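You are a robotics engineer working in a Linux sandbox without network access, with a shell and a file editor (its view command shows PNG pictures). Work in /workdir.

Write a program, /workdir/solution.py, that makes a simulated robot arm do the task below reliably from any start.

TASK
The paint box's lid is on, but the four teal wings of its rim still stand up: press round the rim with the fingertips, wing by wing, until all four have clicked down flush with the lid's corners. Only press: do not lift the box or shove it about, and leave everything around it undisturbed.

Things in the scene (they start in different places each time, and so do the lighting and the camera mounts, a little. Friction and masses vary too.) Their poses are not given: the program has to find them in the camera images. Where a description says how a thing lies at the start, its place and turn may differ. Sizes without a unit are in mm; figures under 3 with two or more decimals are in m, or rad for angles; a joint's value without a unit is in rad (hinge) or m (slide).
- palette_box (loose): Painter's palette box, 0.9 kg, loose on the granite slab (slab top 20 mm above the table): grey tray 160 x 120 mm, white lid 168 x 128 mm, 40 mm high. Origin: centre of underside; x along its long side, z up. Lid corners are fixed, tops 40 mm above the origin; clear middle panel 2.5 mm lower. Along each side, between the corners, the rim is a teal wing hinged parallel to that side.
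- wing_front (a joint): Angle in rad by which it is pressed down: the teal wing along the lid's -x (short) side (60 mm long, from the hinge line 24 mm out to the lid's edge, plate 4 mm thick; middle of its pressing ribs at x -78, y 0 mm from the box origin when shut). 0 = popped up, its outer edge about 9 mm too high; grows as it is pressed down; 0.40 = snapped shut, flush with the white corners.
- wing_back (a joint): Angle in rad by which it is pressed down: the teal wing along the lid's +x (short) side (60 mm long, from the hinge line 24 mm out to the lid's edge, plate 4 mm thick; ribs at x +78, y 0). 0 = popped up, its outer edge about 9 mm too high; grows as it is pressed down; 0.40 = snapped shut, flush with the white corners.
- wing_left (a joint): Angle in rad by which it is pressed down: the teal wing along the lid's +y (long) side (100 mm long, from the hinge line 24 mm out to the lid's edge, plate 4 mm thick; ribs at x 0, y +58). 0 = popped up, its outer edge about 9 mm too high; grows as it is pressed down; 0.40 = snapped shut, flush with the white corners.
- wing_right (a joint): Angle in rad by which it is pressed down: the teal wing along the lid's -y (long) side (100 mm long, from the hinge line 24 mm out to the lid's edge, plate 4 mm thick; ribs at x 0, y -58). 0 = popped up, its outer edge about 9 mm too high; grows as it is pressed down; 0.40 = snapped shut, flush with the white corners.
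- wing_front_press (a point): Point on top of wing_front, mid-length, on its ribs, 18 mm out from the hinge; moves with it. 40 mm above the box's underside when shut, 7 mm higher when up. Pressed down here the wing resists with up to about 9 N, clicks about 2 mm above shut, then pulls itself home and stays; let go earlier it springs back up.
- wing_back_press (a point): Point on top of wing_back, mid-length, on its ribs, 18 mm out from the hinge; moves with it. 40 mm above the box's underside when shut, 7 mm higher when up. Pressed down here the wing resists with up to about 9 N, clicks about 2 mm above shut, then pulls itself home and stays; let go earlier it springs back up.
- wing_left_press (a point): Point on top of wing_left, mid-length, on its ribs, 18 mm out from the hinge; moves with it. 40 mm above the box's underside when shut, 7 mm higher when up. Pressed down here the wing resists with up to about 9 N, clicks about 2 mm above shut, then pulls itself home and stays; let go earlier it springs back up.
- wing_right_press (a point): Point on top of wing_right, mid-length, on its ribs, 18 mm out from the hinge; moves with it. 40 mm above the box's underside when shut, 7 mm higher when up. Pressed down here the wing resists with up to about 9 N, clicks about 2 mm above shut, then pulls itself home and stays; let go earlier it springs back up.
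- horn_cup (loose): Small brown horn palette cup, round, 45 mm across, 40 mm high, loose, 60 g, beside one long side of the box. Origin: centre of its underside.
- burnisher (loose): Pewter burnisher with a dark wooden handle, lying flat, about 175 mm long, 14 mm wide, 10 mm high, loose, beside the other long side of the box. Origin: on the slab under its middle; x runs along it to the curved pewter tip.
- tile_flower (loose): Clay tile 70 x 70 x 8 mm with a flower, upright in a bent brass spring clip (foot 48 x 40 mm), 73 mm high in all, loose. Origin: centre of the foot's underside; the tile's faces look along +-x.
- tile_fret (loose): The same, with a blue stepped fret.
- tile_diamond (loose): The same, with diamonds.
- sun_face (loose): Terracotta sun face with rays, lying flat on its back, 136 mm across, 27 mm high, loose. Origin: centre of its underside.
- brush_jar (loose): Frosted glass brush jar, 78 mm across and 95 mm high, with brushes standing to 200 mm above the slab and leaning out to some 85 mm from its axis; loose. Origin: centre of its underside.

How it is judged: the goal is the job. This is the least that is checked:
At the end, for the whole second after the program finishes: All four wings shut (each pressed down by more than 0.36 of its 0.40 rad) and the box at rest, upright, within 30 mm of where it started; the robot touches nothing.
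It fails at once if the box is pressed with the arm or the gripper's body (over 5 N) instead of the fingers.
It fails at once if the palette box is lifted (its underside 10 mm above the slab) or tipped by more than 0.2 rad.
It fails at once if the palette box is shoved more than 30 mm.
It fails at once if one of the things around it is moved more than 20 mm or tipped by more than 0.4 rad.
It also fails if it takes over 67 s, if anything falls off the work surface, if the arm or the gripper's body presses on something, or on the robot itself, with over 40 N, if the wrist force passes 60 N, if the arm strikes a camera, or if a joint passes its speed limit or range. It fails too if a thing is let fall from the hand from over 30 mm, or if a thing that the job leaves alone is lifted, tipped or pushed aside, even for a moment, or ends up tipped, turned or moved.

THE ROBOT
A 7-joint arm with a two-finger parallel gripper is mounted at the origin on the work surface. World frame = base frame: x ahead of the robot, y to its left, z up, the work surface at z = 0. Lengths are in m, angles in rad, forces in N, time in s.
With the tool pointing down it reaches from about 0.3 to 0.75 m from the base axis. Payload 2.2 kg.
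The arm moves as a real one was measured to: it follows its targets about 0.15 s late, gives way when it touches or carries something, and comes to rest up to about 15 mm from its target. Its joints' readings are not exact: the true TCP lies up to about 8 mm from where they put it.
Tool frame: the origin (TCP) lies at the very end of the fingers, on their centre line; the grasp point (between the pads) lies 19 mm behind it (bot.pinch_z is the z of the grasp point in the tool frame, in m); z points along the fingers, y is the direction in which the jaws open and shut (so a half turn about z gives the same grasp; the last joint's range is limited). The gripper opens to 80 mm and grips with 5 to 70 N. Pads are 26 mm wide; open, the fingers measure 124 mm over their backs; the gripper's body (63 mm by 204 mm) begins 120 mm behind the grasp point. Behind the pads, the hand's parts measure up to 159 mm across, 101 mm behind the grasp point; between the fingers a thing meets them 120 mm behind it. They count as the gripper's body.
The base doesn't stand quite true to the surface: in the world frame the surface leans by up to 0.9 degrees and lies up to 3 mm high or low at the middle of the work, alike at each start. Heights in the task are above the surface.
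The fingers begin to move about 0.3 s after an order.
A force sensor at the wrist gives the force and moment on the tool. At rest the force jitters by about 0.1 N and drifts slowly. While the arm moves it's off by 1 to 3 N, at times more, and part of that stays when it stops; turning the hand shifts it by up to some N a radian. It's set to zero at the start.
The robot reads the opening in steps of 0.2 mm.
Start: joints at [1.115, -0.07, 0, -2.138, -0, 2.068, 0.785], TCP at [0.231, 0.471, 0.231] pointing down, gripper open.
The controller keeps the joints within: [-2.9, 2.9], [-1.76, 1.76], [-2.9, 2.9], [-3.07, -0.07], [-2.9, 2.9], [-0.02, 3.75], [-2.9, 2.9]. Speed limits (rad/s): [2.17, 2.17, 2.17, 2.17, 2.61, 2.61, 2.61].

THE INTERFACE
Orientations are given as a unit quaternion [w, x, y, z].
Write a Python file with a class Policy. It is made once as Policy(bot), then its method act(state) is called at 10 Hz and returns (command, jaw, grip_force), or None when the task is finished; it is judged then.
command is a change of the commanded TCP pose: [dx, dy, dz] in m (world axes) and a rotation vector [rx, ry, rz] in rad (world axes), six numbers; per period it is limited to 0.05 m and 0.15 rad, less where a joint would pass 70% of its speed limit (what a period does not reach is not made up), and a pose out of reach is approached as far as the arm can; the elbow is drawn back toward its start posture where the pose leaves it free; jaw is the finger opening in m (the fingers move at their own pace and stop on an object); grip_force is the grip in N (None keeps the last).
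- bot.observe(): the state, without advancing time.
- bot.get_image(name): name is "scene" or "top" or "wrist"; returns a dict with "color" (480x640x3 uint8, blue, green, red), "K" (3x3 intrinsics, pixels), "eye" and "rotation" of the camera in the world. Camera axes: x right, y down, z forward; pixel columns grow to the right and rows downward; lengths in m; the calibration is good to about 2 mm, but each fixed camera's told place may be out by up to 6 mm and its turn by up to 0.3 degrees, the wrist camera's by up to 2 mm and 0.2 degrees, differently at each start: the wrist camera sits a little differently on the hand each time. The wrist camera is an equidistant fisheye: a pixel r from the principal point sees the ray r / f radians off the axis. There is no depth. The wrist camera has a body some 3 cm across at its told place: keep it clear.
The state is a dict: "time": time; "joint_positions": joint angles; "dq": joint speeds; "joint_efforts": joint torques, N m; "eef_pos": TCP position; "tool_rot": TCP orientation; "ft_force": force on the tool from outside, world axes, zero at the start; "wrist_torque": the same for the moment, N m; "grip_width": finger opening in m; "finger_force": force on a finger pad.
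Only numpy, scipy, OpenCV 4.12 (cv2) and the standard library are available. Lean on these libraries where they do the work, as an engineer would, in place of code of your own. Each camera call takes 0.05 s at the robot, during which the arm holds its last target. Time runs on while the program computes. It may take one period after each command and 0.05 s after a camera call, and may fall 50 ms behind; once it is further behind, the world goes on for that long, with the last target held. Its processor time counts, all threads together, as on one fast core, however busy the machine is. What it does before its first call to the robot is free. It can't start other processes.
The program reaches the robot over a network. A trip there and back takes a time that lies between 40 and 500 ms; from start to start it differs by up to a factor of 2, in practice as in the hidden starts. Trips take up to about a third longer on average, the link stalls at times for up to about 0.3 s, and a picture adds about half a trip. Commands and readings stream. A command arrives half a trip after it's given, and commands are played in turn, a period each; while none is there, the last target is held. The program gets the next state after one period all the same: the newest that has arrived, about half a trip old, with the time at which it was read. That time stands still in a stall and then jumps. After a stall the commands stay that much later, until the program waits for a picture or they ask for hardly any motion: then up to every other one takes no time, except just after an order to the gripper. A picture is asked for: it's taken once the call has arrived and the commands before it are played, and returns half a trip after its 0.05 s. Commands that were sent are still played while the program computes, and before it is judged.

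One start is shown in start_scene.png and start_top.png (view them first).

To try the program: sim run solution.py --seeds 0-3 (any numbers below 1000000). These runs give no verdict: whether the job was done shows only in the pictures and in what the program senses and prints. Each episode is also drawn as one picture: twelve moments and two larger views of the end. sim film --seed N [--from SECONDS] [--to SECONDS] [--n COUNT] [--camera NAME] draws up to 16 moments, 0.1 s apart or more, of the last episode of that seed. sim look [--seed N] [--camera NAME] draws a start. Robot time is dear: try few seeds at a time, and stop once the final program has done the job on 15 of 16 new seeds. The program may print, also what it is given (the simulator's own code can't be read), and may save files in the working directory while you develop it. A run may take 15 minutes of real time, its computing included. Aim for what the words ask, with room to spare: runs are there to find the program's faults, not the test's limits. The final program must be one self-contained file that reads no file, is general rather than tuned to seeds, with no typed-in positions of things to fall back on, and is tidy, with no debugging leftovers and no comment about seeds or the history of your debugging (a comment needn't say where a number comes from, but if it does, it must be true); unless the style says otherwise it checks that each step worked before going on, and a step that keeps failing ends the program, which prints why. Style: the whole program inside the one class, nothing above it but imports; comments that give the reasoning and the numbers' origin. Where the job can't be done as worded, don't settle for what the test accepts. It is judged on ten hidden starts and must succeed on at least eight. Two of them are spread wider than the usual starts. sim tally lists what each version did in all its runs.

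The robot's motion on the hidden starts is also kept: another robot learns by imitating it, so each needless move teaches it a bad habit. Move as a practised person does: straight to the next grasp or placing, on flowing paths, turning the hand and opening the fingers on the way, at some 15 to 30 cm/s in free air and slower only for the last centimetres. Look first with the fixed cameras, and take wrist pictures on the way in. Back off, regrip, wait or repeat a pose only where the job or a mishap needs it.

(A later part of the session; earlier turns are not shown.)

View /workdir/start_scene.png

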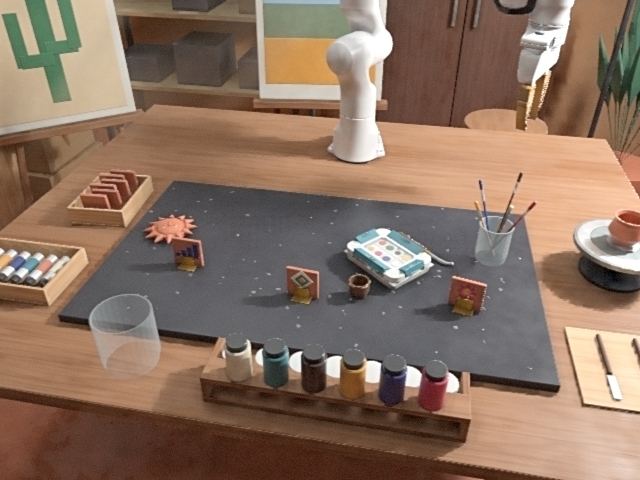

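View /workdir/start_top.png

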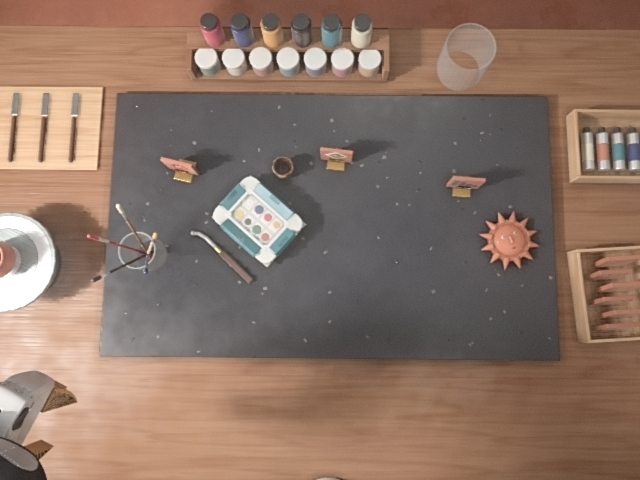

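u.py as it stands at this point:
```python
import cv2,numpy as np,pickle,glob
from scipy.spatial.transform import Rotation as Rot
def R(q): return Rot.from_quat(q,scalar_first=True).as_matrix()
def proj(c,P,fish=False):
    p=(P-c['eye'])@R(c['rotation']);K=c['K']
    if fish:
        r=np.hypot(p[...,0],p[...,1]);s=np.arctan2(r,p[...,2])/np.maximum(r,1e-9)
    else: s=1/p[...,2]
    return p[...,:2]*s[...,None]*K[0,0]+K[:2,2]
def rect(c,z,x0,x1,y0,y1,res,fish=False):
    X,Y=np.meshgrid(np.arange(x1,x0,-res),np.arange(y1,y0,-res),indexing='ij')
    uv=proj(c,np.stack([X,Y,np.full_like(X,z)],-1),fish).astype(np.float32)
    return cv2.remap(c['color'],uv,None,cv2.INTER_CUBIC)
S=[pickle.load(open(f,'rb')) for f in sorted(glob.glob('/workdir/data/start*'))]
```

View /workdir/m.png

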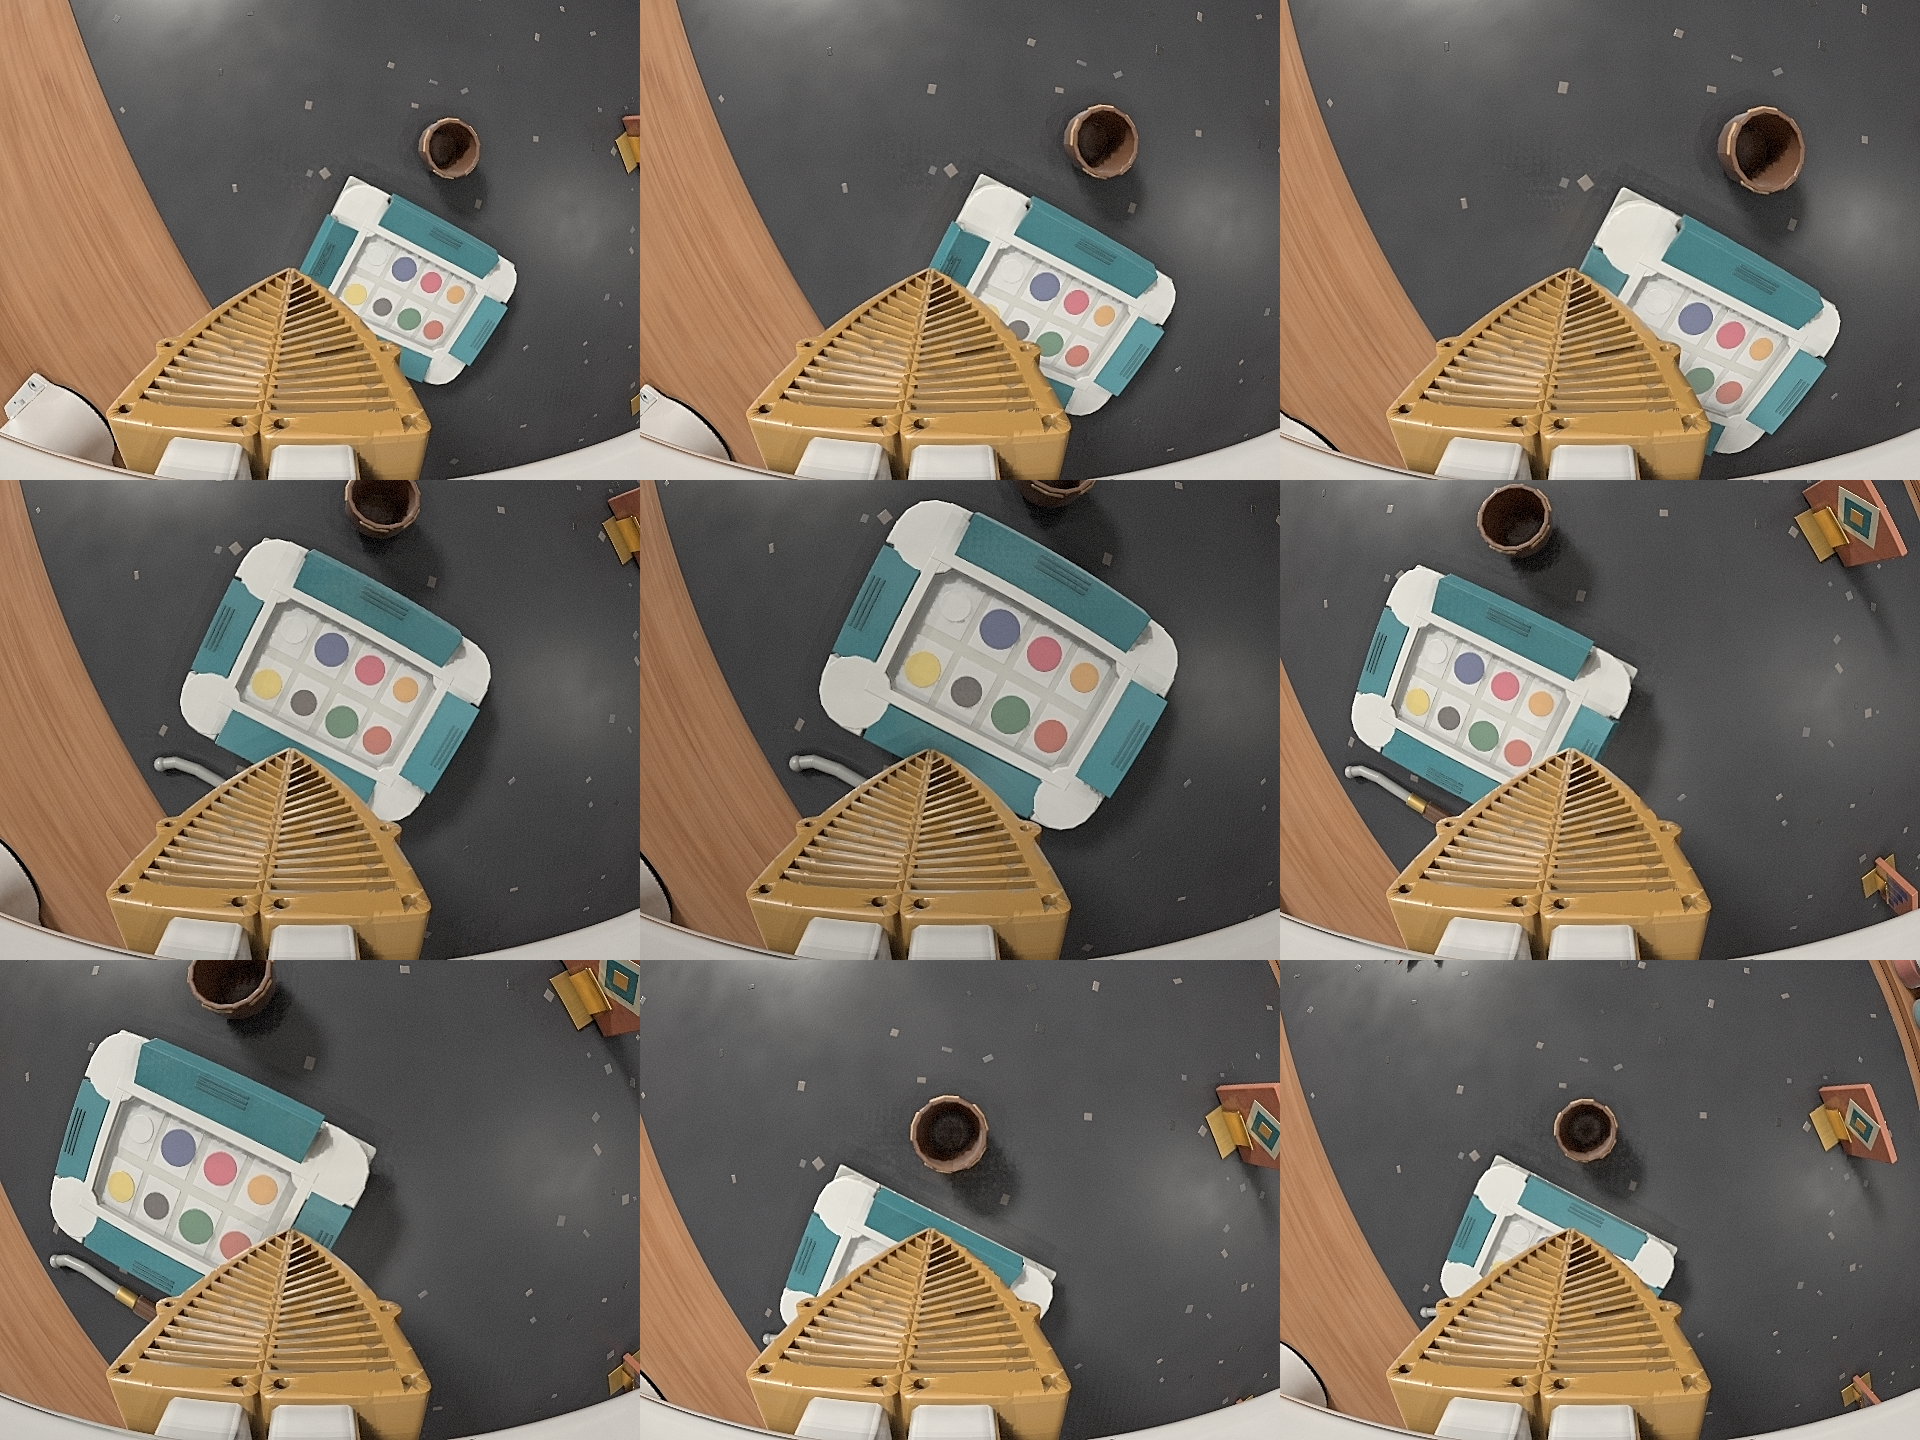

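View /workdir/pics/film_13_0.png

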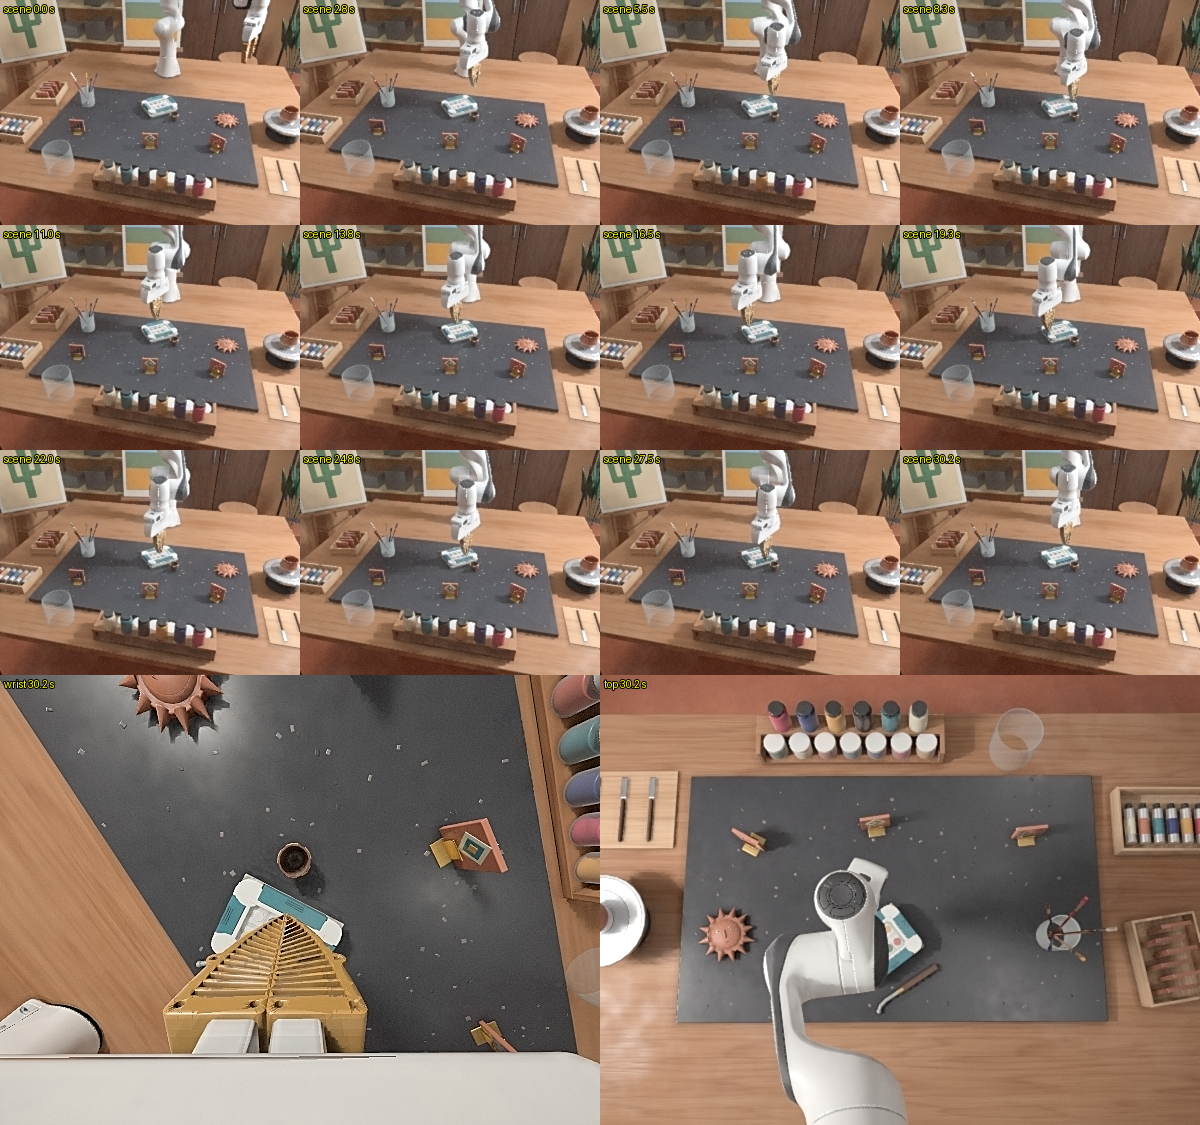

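```bash
cd /workdir; python3 -c "
from u import *
L,I=pickle.load(open('data/p1_490.pkl','rb'))
a=cv2.resize(I[3]['color'][170:470,280:580],None,fx=3,fy=3,interpolation=cv2.INTER_CUBIC)
b=cv2.resize(I[7]['color'][60:360,40:390],None,fx=3,fy=3,interpolation=cv2.INTER_CUBIC)
cv2.imwrite('m.png',np.hstack([a,b]))
for c in I[1:8:2]+[d['top'] for d in S]+[d['wrist'] for d in S[:4]]:
  h=cv2.cvtColor(c['color'],cv2.COLOR_BGR2HSV);m=cv2.erode(cv2.inRange(h,(80,40,50),(102,255,255)),np.ones((5,5)))>0
  print(m.sum(),np.percentile(h[m],[2,50,98],axis=0).T.tolist())
"
```

View /workdir/m.png

```text
7081 [[92.0, 92.0, 93.0], [83.0, 103.0, 116.0], [102.0, 134.0, 161.0]]
9890 [[92.0, 93.0, 93.0], [79.0, 105.0, 117.0], [104.0, 134.0, 162.0]]
20469 [[91.0, 92.0, 93.0], [73.0, 94.0, 110.0], [90.0, 116.0, 138.0]]
15478 [[91.0, 92.0, 93.0], [72.0, 101.0, 116.0], [95.0, 130.0, 148.0]]
1081 [[92.0, 93.0, 94.0], [55.6, 75.0, 86.0], [120.0, 161.0, 193.0]]
1075 [[91.0, 93.0, 94.0], [56.0, 80.0, 94.0], [106.0, 138.0, 164.0]]
994 [[92.0, 93.0, 94.0], [57.0, 78.0, 95.0], [111.0, 141.0, 169.0]]
918 [[89.0, 93.0, 93.0], [53.34, 70.0, 89.0], [97.34, 171.0, 202.31999999999994]]
1003 [[93.0, 94.0, 95.0], [58.0, 76.0, 91.0], [118.03999999999999, 152.0, 178.0]]
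829 [[92.0, 94.0, 94.0], [47.0, 70.0, 81.0], [120.0, 137.0, 162.43999999999994]]
1094 [[91.0, 94.0, 94.0], [45.0, 79.0, 92.0], [82.0, 136.0, 185.0]]
1136 [[94.0, 95.0, 95.0], [46.0, 84.0, 95.0], [90.7, 151.0, 183.89999999999986]]
776 [[92.0, 93.0, 94.0], [53.0, 80.0, 88.0], [111.5, 141.0, 176.0]]
961 [[92.0, 93.0, 94.0], [59.0, 73.0, 95.0], [108.0, 145.0, 167.0]]
1044 [[93.0, 94.0, 94.0], [51.86, 72.0, 86.0], [118.0, 152.0, 182.0]]
1031 [[90.0, 93.0, 93.0], [49.6, 78.0, 90.0], [99.0, 136.0, 171.0]]
714 [[92.0, 92.0, 93.0], [83.0, 99.0, 120.0], [81.0, 105.0, 126.0]]
131 [[91.0, 92.0, 93.0], [76.4, 108.0, 127.19999999999997], [92.6, 121.0, 133.99999999999994]]
31 [[92.0, 93.0, 93.0], [80.4, 112.0, 162.59999999999997], [62.6, 94.0, 114.19999999999997]]
1578 [[91.0, 92.0, 93.0], [54.0, 72.0, 94.0], [105.08, 136.0, 162.46000000000004]]
```

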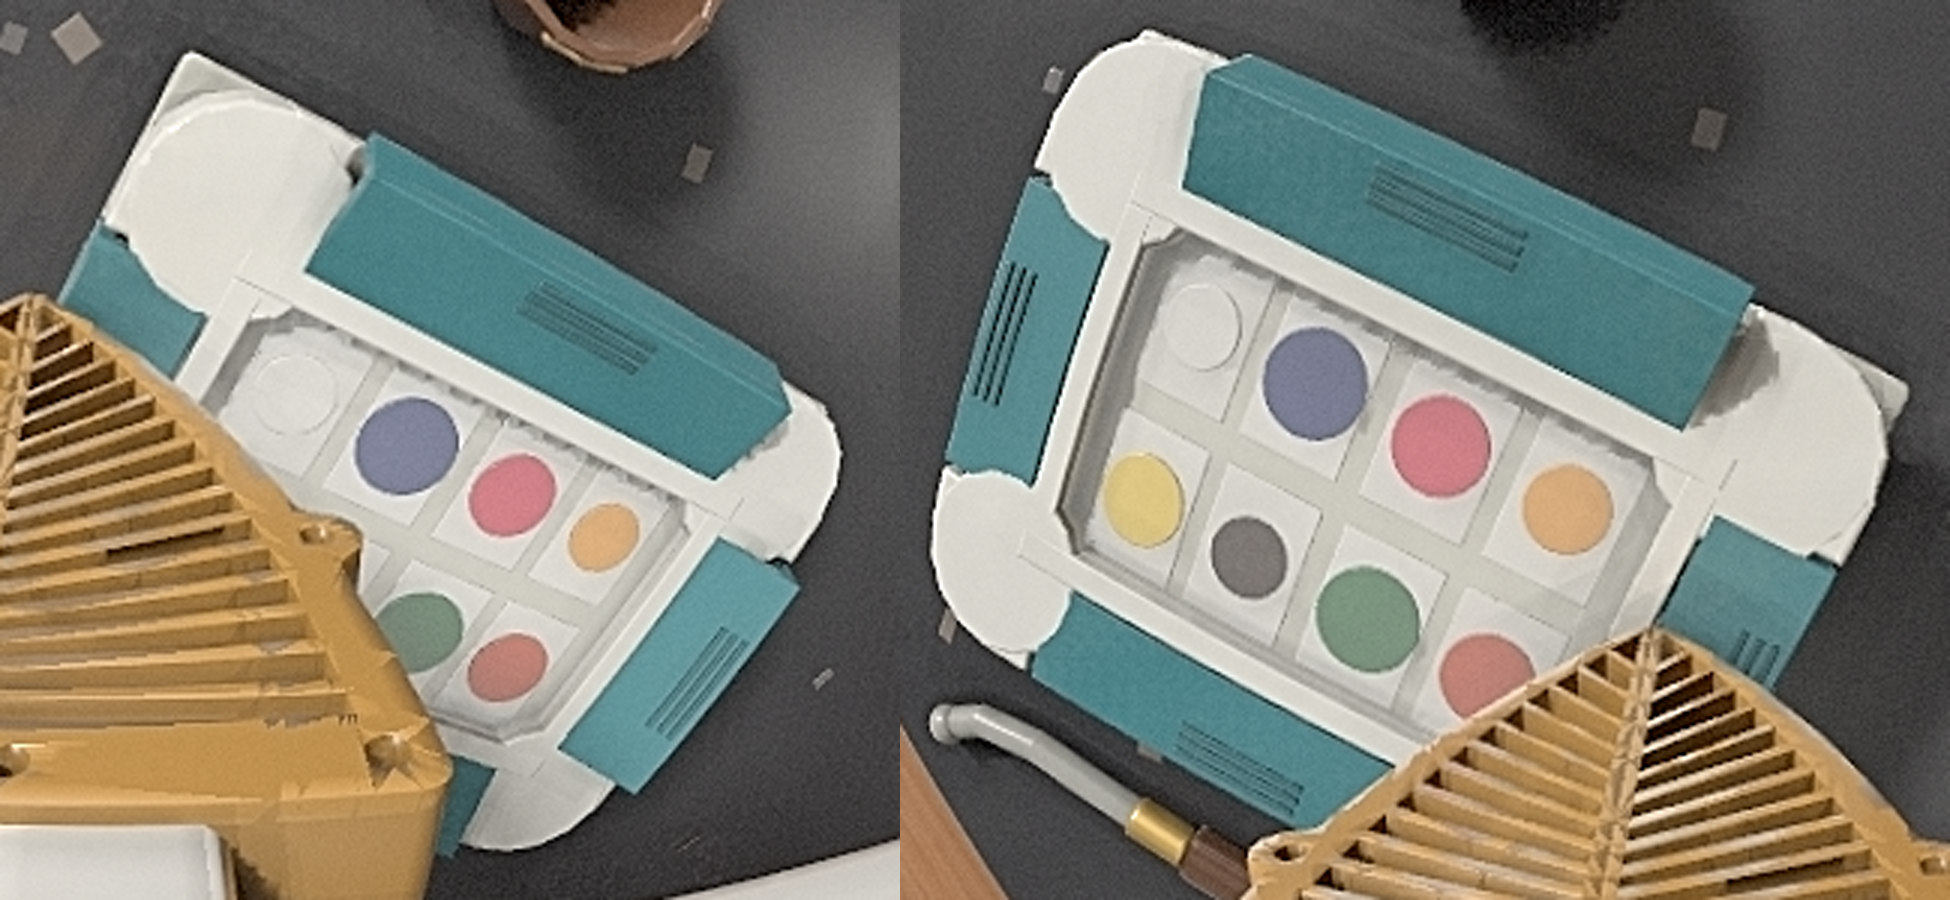

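```bash
cd /workdir; cat > fit.py <<'E'
from u import *
from scipy.optimize import least_squares
import time
np.set_printoptions(precision=2,suppress=True,linewidth=200)
OUT=np.array([[1,0],[0,1],[-1,0],[0,-1.]]);HINGE=np.array([.06,.04,.06,.04]);HALF=np.array([.03,.05,.03,.05])
def rays(c,uv,fish):
    xy=(uv-c['K'][:2,2])/c['K'][0,0]
    if fish:
        a=np.linalg.norm(xy,axis=1);d=np.c_[xy*np.sinc(a/np.pi)[:,None],np.cos(a)]
    else: d=np.c_[xy,np.ones(len(xy))]
    return d@R(c['rotation']).T
def outline(c,fish):
    im=cv2.GaussianBlur(c['color'],(3,3),0);h=cv2.cvtColor(im,cv2.COLOR_BGR2HSV)
    core=cv2.morphologyEx(cv2.inRange(h,(85,45,50),(100,255,255)),cv2.MORPH_OPEN,np.ones((3,3)))
    t=im[...,:2].min(2).astype(int)-im[...,2]
    m=((t>0.5*np.median(t[core>0]))&(cv2.dilate(core,np.ones((5,5)))>0)).astype(np.uint8)
    m=cv2.morphologyEx(m,cv2.MORPH_CLOSE,np.ones((3,3)))
    cs=[k[:,0] for k in cv2.findContours(m,cv2.RETR_EXTERNAL,cv2.CHAIN_APPROX_NONE)[0] if len(k)>30]
    uv=np.vstack(cs)
    if fish:
        f=cv2.dilate(cv2.inRange(h,(8,70,40),(30,255,255)),np.ones((11,11)))
        uv=uv[f[uv[:,1],uv[:,0]]==0]
    return uv
def gaps(pose,rise,eye,d,H=0.012,W=0.024):
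    M=Rot.from_rotvec([0,0,pose[3]]).as_matrix();e=(eye-pose[:3])@M;d=d@M
    side=OUT[:,::-1]*[-1,1]
    eo=OUT@e[:2]-HINGE;es=side@e[:2];do=d[:,:2]@OUT.T;ds=d[:,:2]@side.T;dz=d[:,2:]
    g=[]
    for a,w in ((rise,W),(rise-np.arctan2(H,W),np.hypot(H,W))):
        t=-(e[2]*np.cos(a)-eo*np.sin(a))/(dz*np.cos(a)-do*np.sin(a))
        r=(eo+t*do)*np.cos(a)+(e[2]+t*dz)*np.sin(a)
        g.append(np.maximum(np.abs(r-w/2)-w/2,np.abs(es+t*ds)-HALF))
    return np.minimum(*g)
if __name__=='__main__':
  L,I=pickle.load(open('data/p1_490.pkl','rb'))
  p0=np.array([.490,.0306,.06,2.226])
  tr=[[1,1,1,1]]*3+[[0,1,1,1]]*2+[[0,0,1,1]]*2+[[0,0,0,1]]*2+[[0,0,0,0]]*2
  for k,c in enumerate(I):
    fish=k>0;uv=outline(c,fish);d=rays(c,uv,fish);up=np.array(tr[k])*.4
    P=c['eye']+d*((.06-c['eye'][2])/d[:,2:]);d=d[np.linalg.norm(P[:,:2]-p0[:2],axis=1)<.13]
    px=0.5*np.linalg.norm(c['eye']-p0[:3])/c['K'][0,0]
    r=least_squares(lambda p:(gaps(p[:4],up,c['eye'],d,p[4]).min(1)+px)*1e3,np.r_[p0,.012],loss='soft_l1',f_scale=.5,x_scale=[1,1,1,10,1])
    t=time.time();r2=least_squares(lambda p:(gaps(p[:4],p[4:],c['eye'],d).min(1)+px)*1e3,np.r_[r.x[:4],[.2]*4],loss='soft_l1',f_scale=.5,x_scale=[1,1,1,10,40,40,40,40],ftol=1e-4)
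    print(k,len(d),r.x*1e3,'%.2f'%np.median(abs(r.fun)),'|',r2.x[:4]*1e3,r2.x[4:],tr[k],'%.2f'%np.median(abs(r2.fun)),'%.3f'%(time.time()-t),c['st']['eef_pos']*1e3)
E
python3 fit.py
```

```text
0 306 [ 492.56   30.31   70.99 2223.34    9.06] 0.61 | [ 492.33   29.81   72.3  2221.74] [ 0.39 -0.06  0.18  0.36] [1, 1, 1, 1] 0.56 0.011 [230.67 470.55 230.43]
1 598 [ 490.32   20.7    63.06 2210.84   10.53] 0.27 | [ 490.37   20.5    63.39 2208.99] [0.51 0.34 0.31 0.27] [1, 1, 1, 1] 0.28 0.019 [436.15  90.2  141.68]
2 632 [ 489.97   22.67   61.65 2212.17   10.23] 0.26 | [ 489.88   22.45   62.06 2210.13] [0.59 0.21 0.32 0.3 ] [1, 1, 1, 1] 0.31 0.028 [439.77  88.5   92.14]
3 637 [ 490.05   23.69   59.6  2205.98   10.36] 0.30 | [ 490.18   23.12   59.58 2203.29] [0.71 0.2  0.34 0.3 ] [0, 1, 1, 1] 0.31 0.032 [442.95  93.18  53.28]
4 1043 [ 491.7    21.21   57.83 2190.22    5.41] 0.34 | [ 491.51   21.5    59.53 2190.18] [-0.17  0.05  0.23  0.22] [0, 1, 1, 1] 0.20 0.027 [450.85  -1.26  85.9 ]
5 1202 [ 492.21   22.39   57.21 2195.61    0.  ] 0.40 | [ 491.85   22.59   58.48 2195.58] [-0.15 -0.11  0.31  0.28] [0, 0, 1, 1] 0.31 0.058 [435.    -5.33  53.19]
6 878 [ 495.49   22.23   57.68 2200.07   10.76] 0.47 | [ 495.53   22.3    58.67 2200.62] [-0.13 -0.04  0.17  0.26] [0, 0, 1, 1] 0.30 0.047 [537.27 -30.72  89.98]
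7 966 [ 495.59   22.74   57.35 2204.41   10.59] 0.48 | [ 495.43   22.89   58.   2205.86] [-0.12 -0.05  0.19  0.27] [0, 0, 0, 1] 0.31 0.046 [530.76 -31.01  54.27]
8 399 [ 495.98   23.3    57.13 2213.65   11.01] 0.31 | [ 495.75   23.61   58.57 2211.22] [-0.15  0.2   0.2   0.43] [0, 0, 0, 1] 0.21 0.035 [535.92  65.54  88.47]
9 405 [ 496.56   24.29   57.42 2218.69    5.79] 0.31 | [ 493.19   22.89   51.58 2209.68] [0.15 0.28 0.2  0.33] [0, 0, 0, 0] 0.28 0.032 [530.22  64.85  53.93]
10 373 [ 497.07   22.     57.91 2206.07    2.91] 0.31 | [ 497.66   22.55   60.93 2205.58] [-0.14  0.2   0.2  -0.23] [0, 0, 0, 0] 0.25 0.025 [537.59  62.98 139.02]
```

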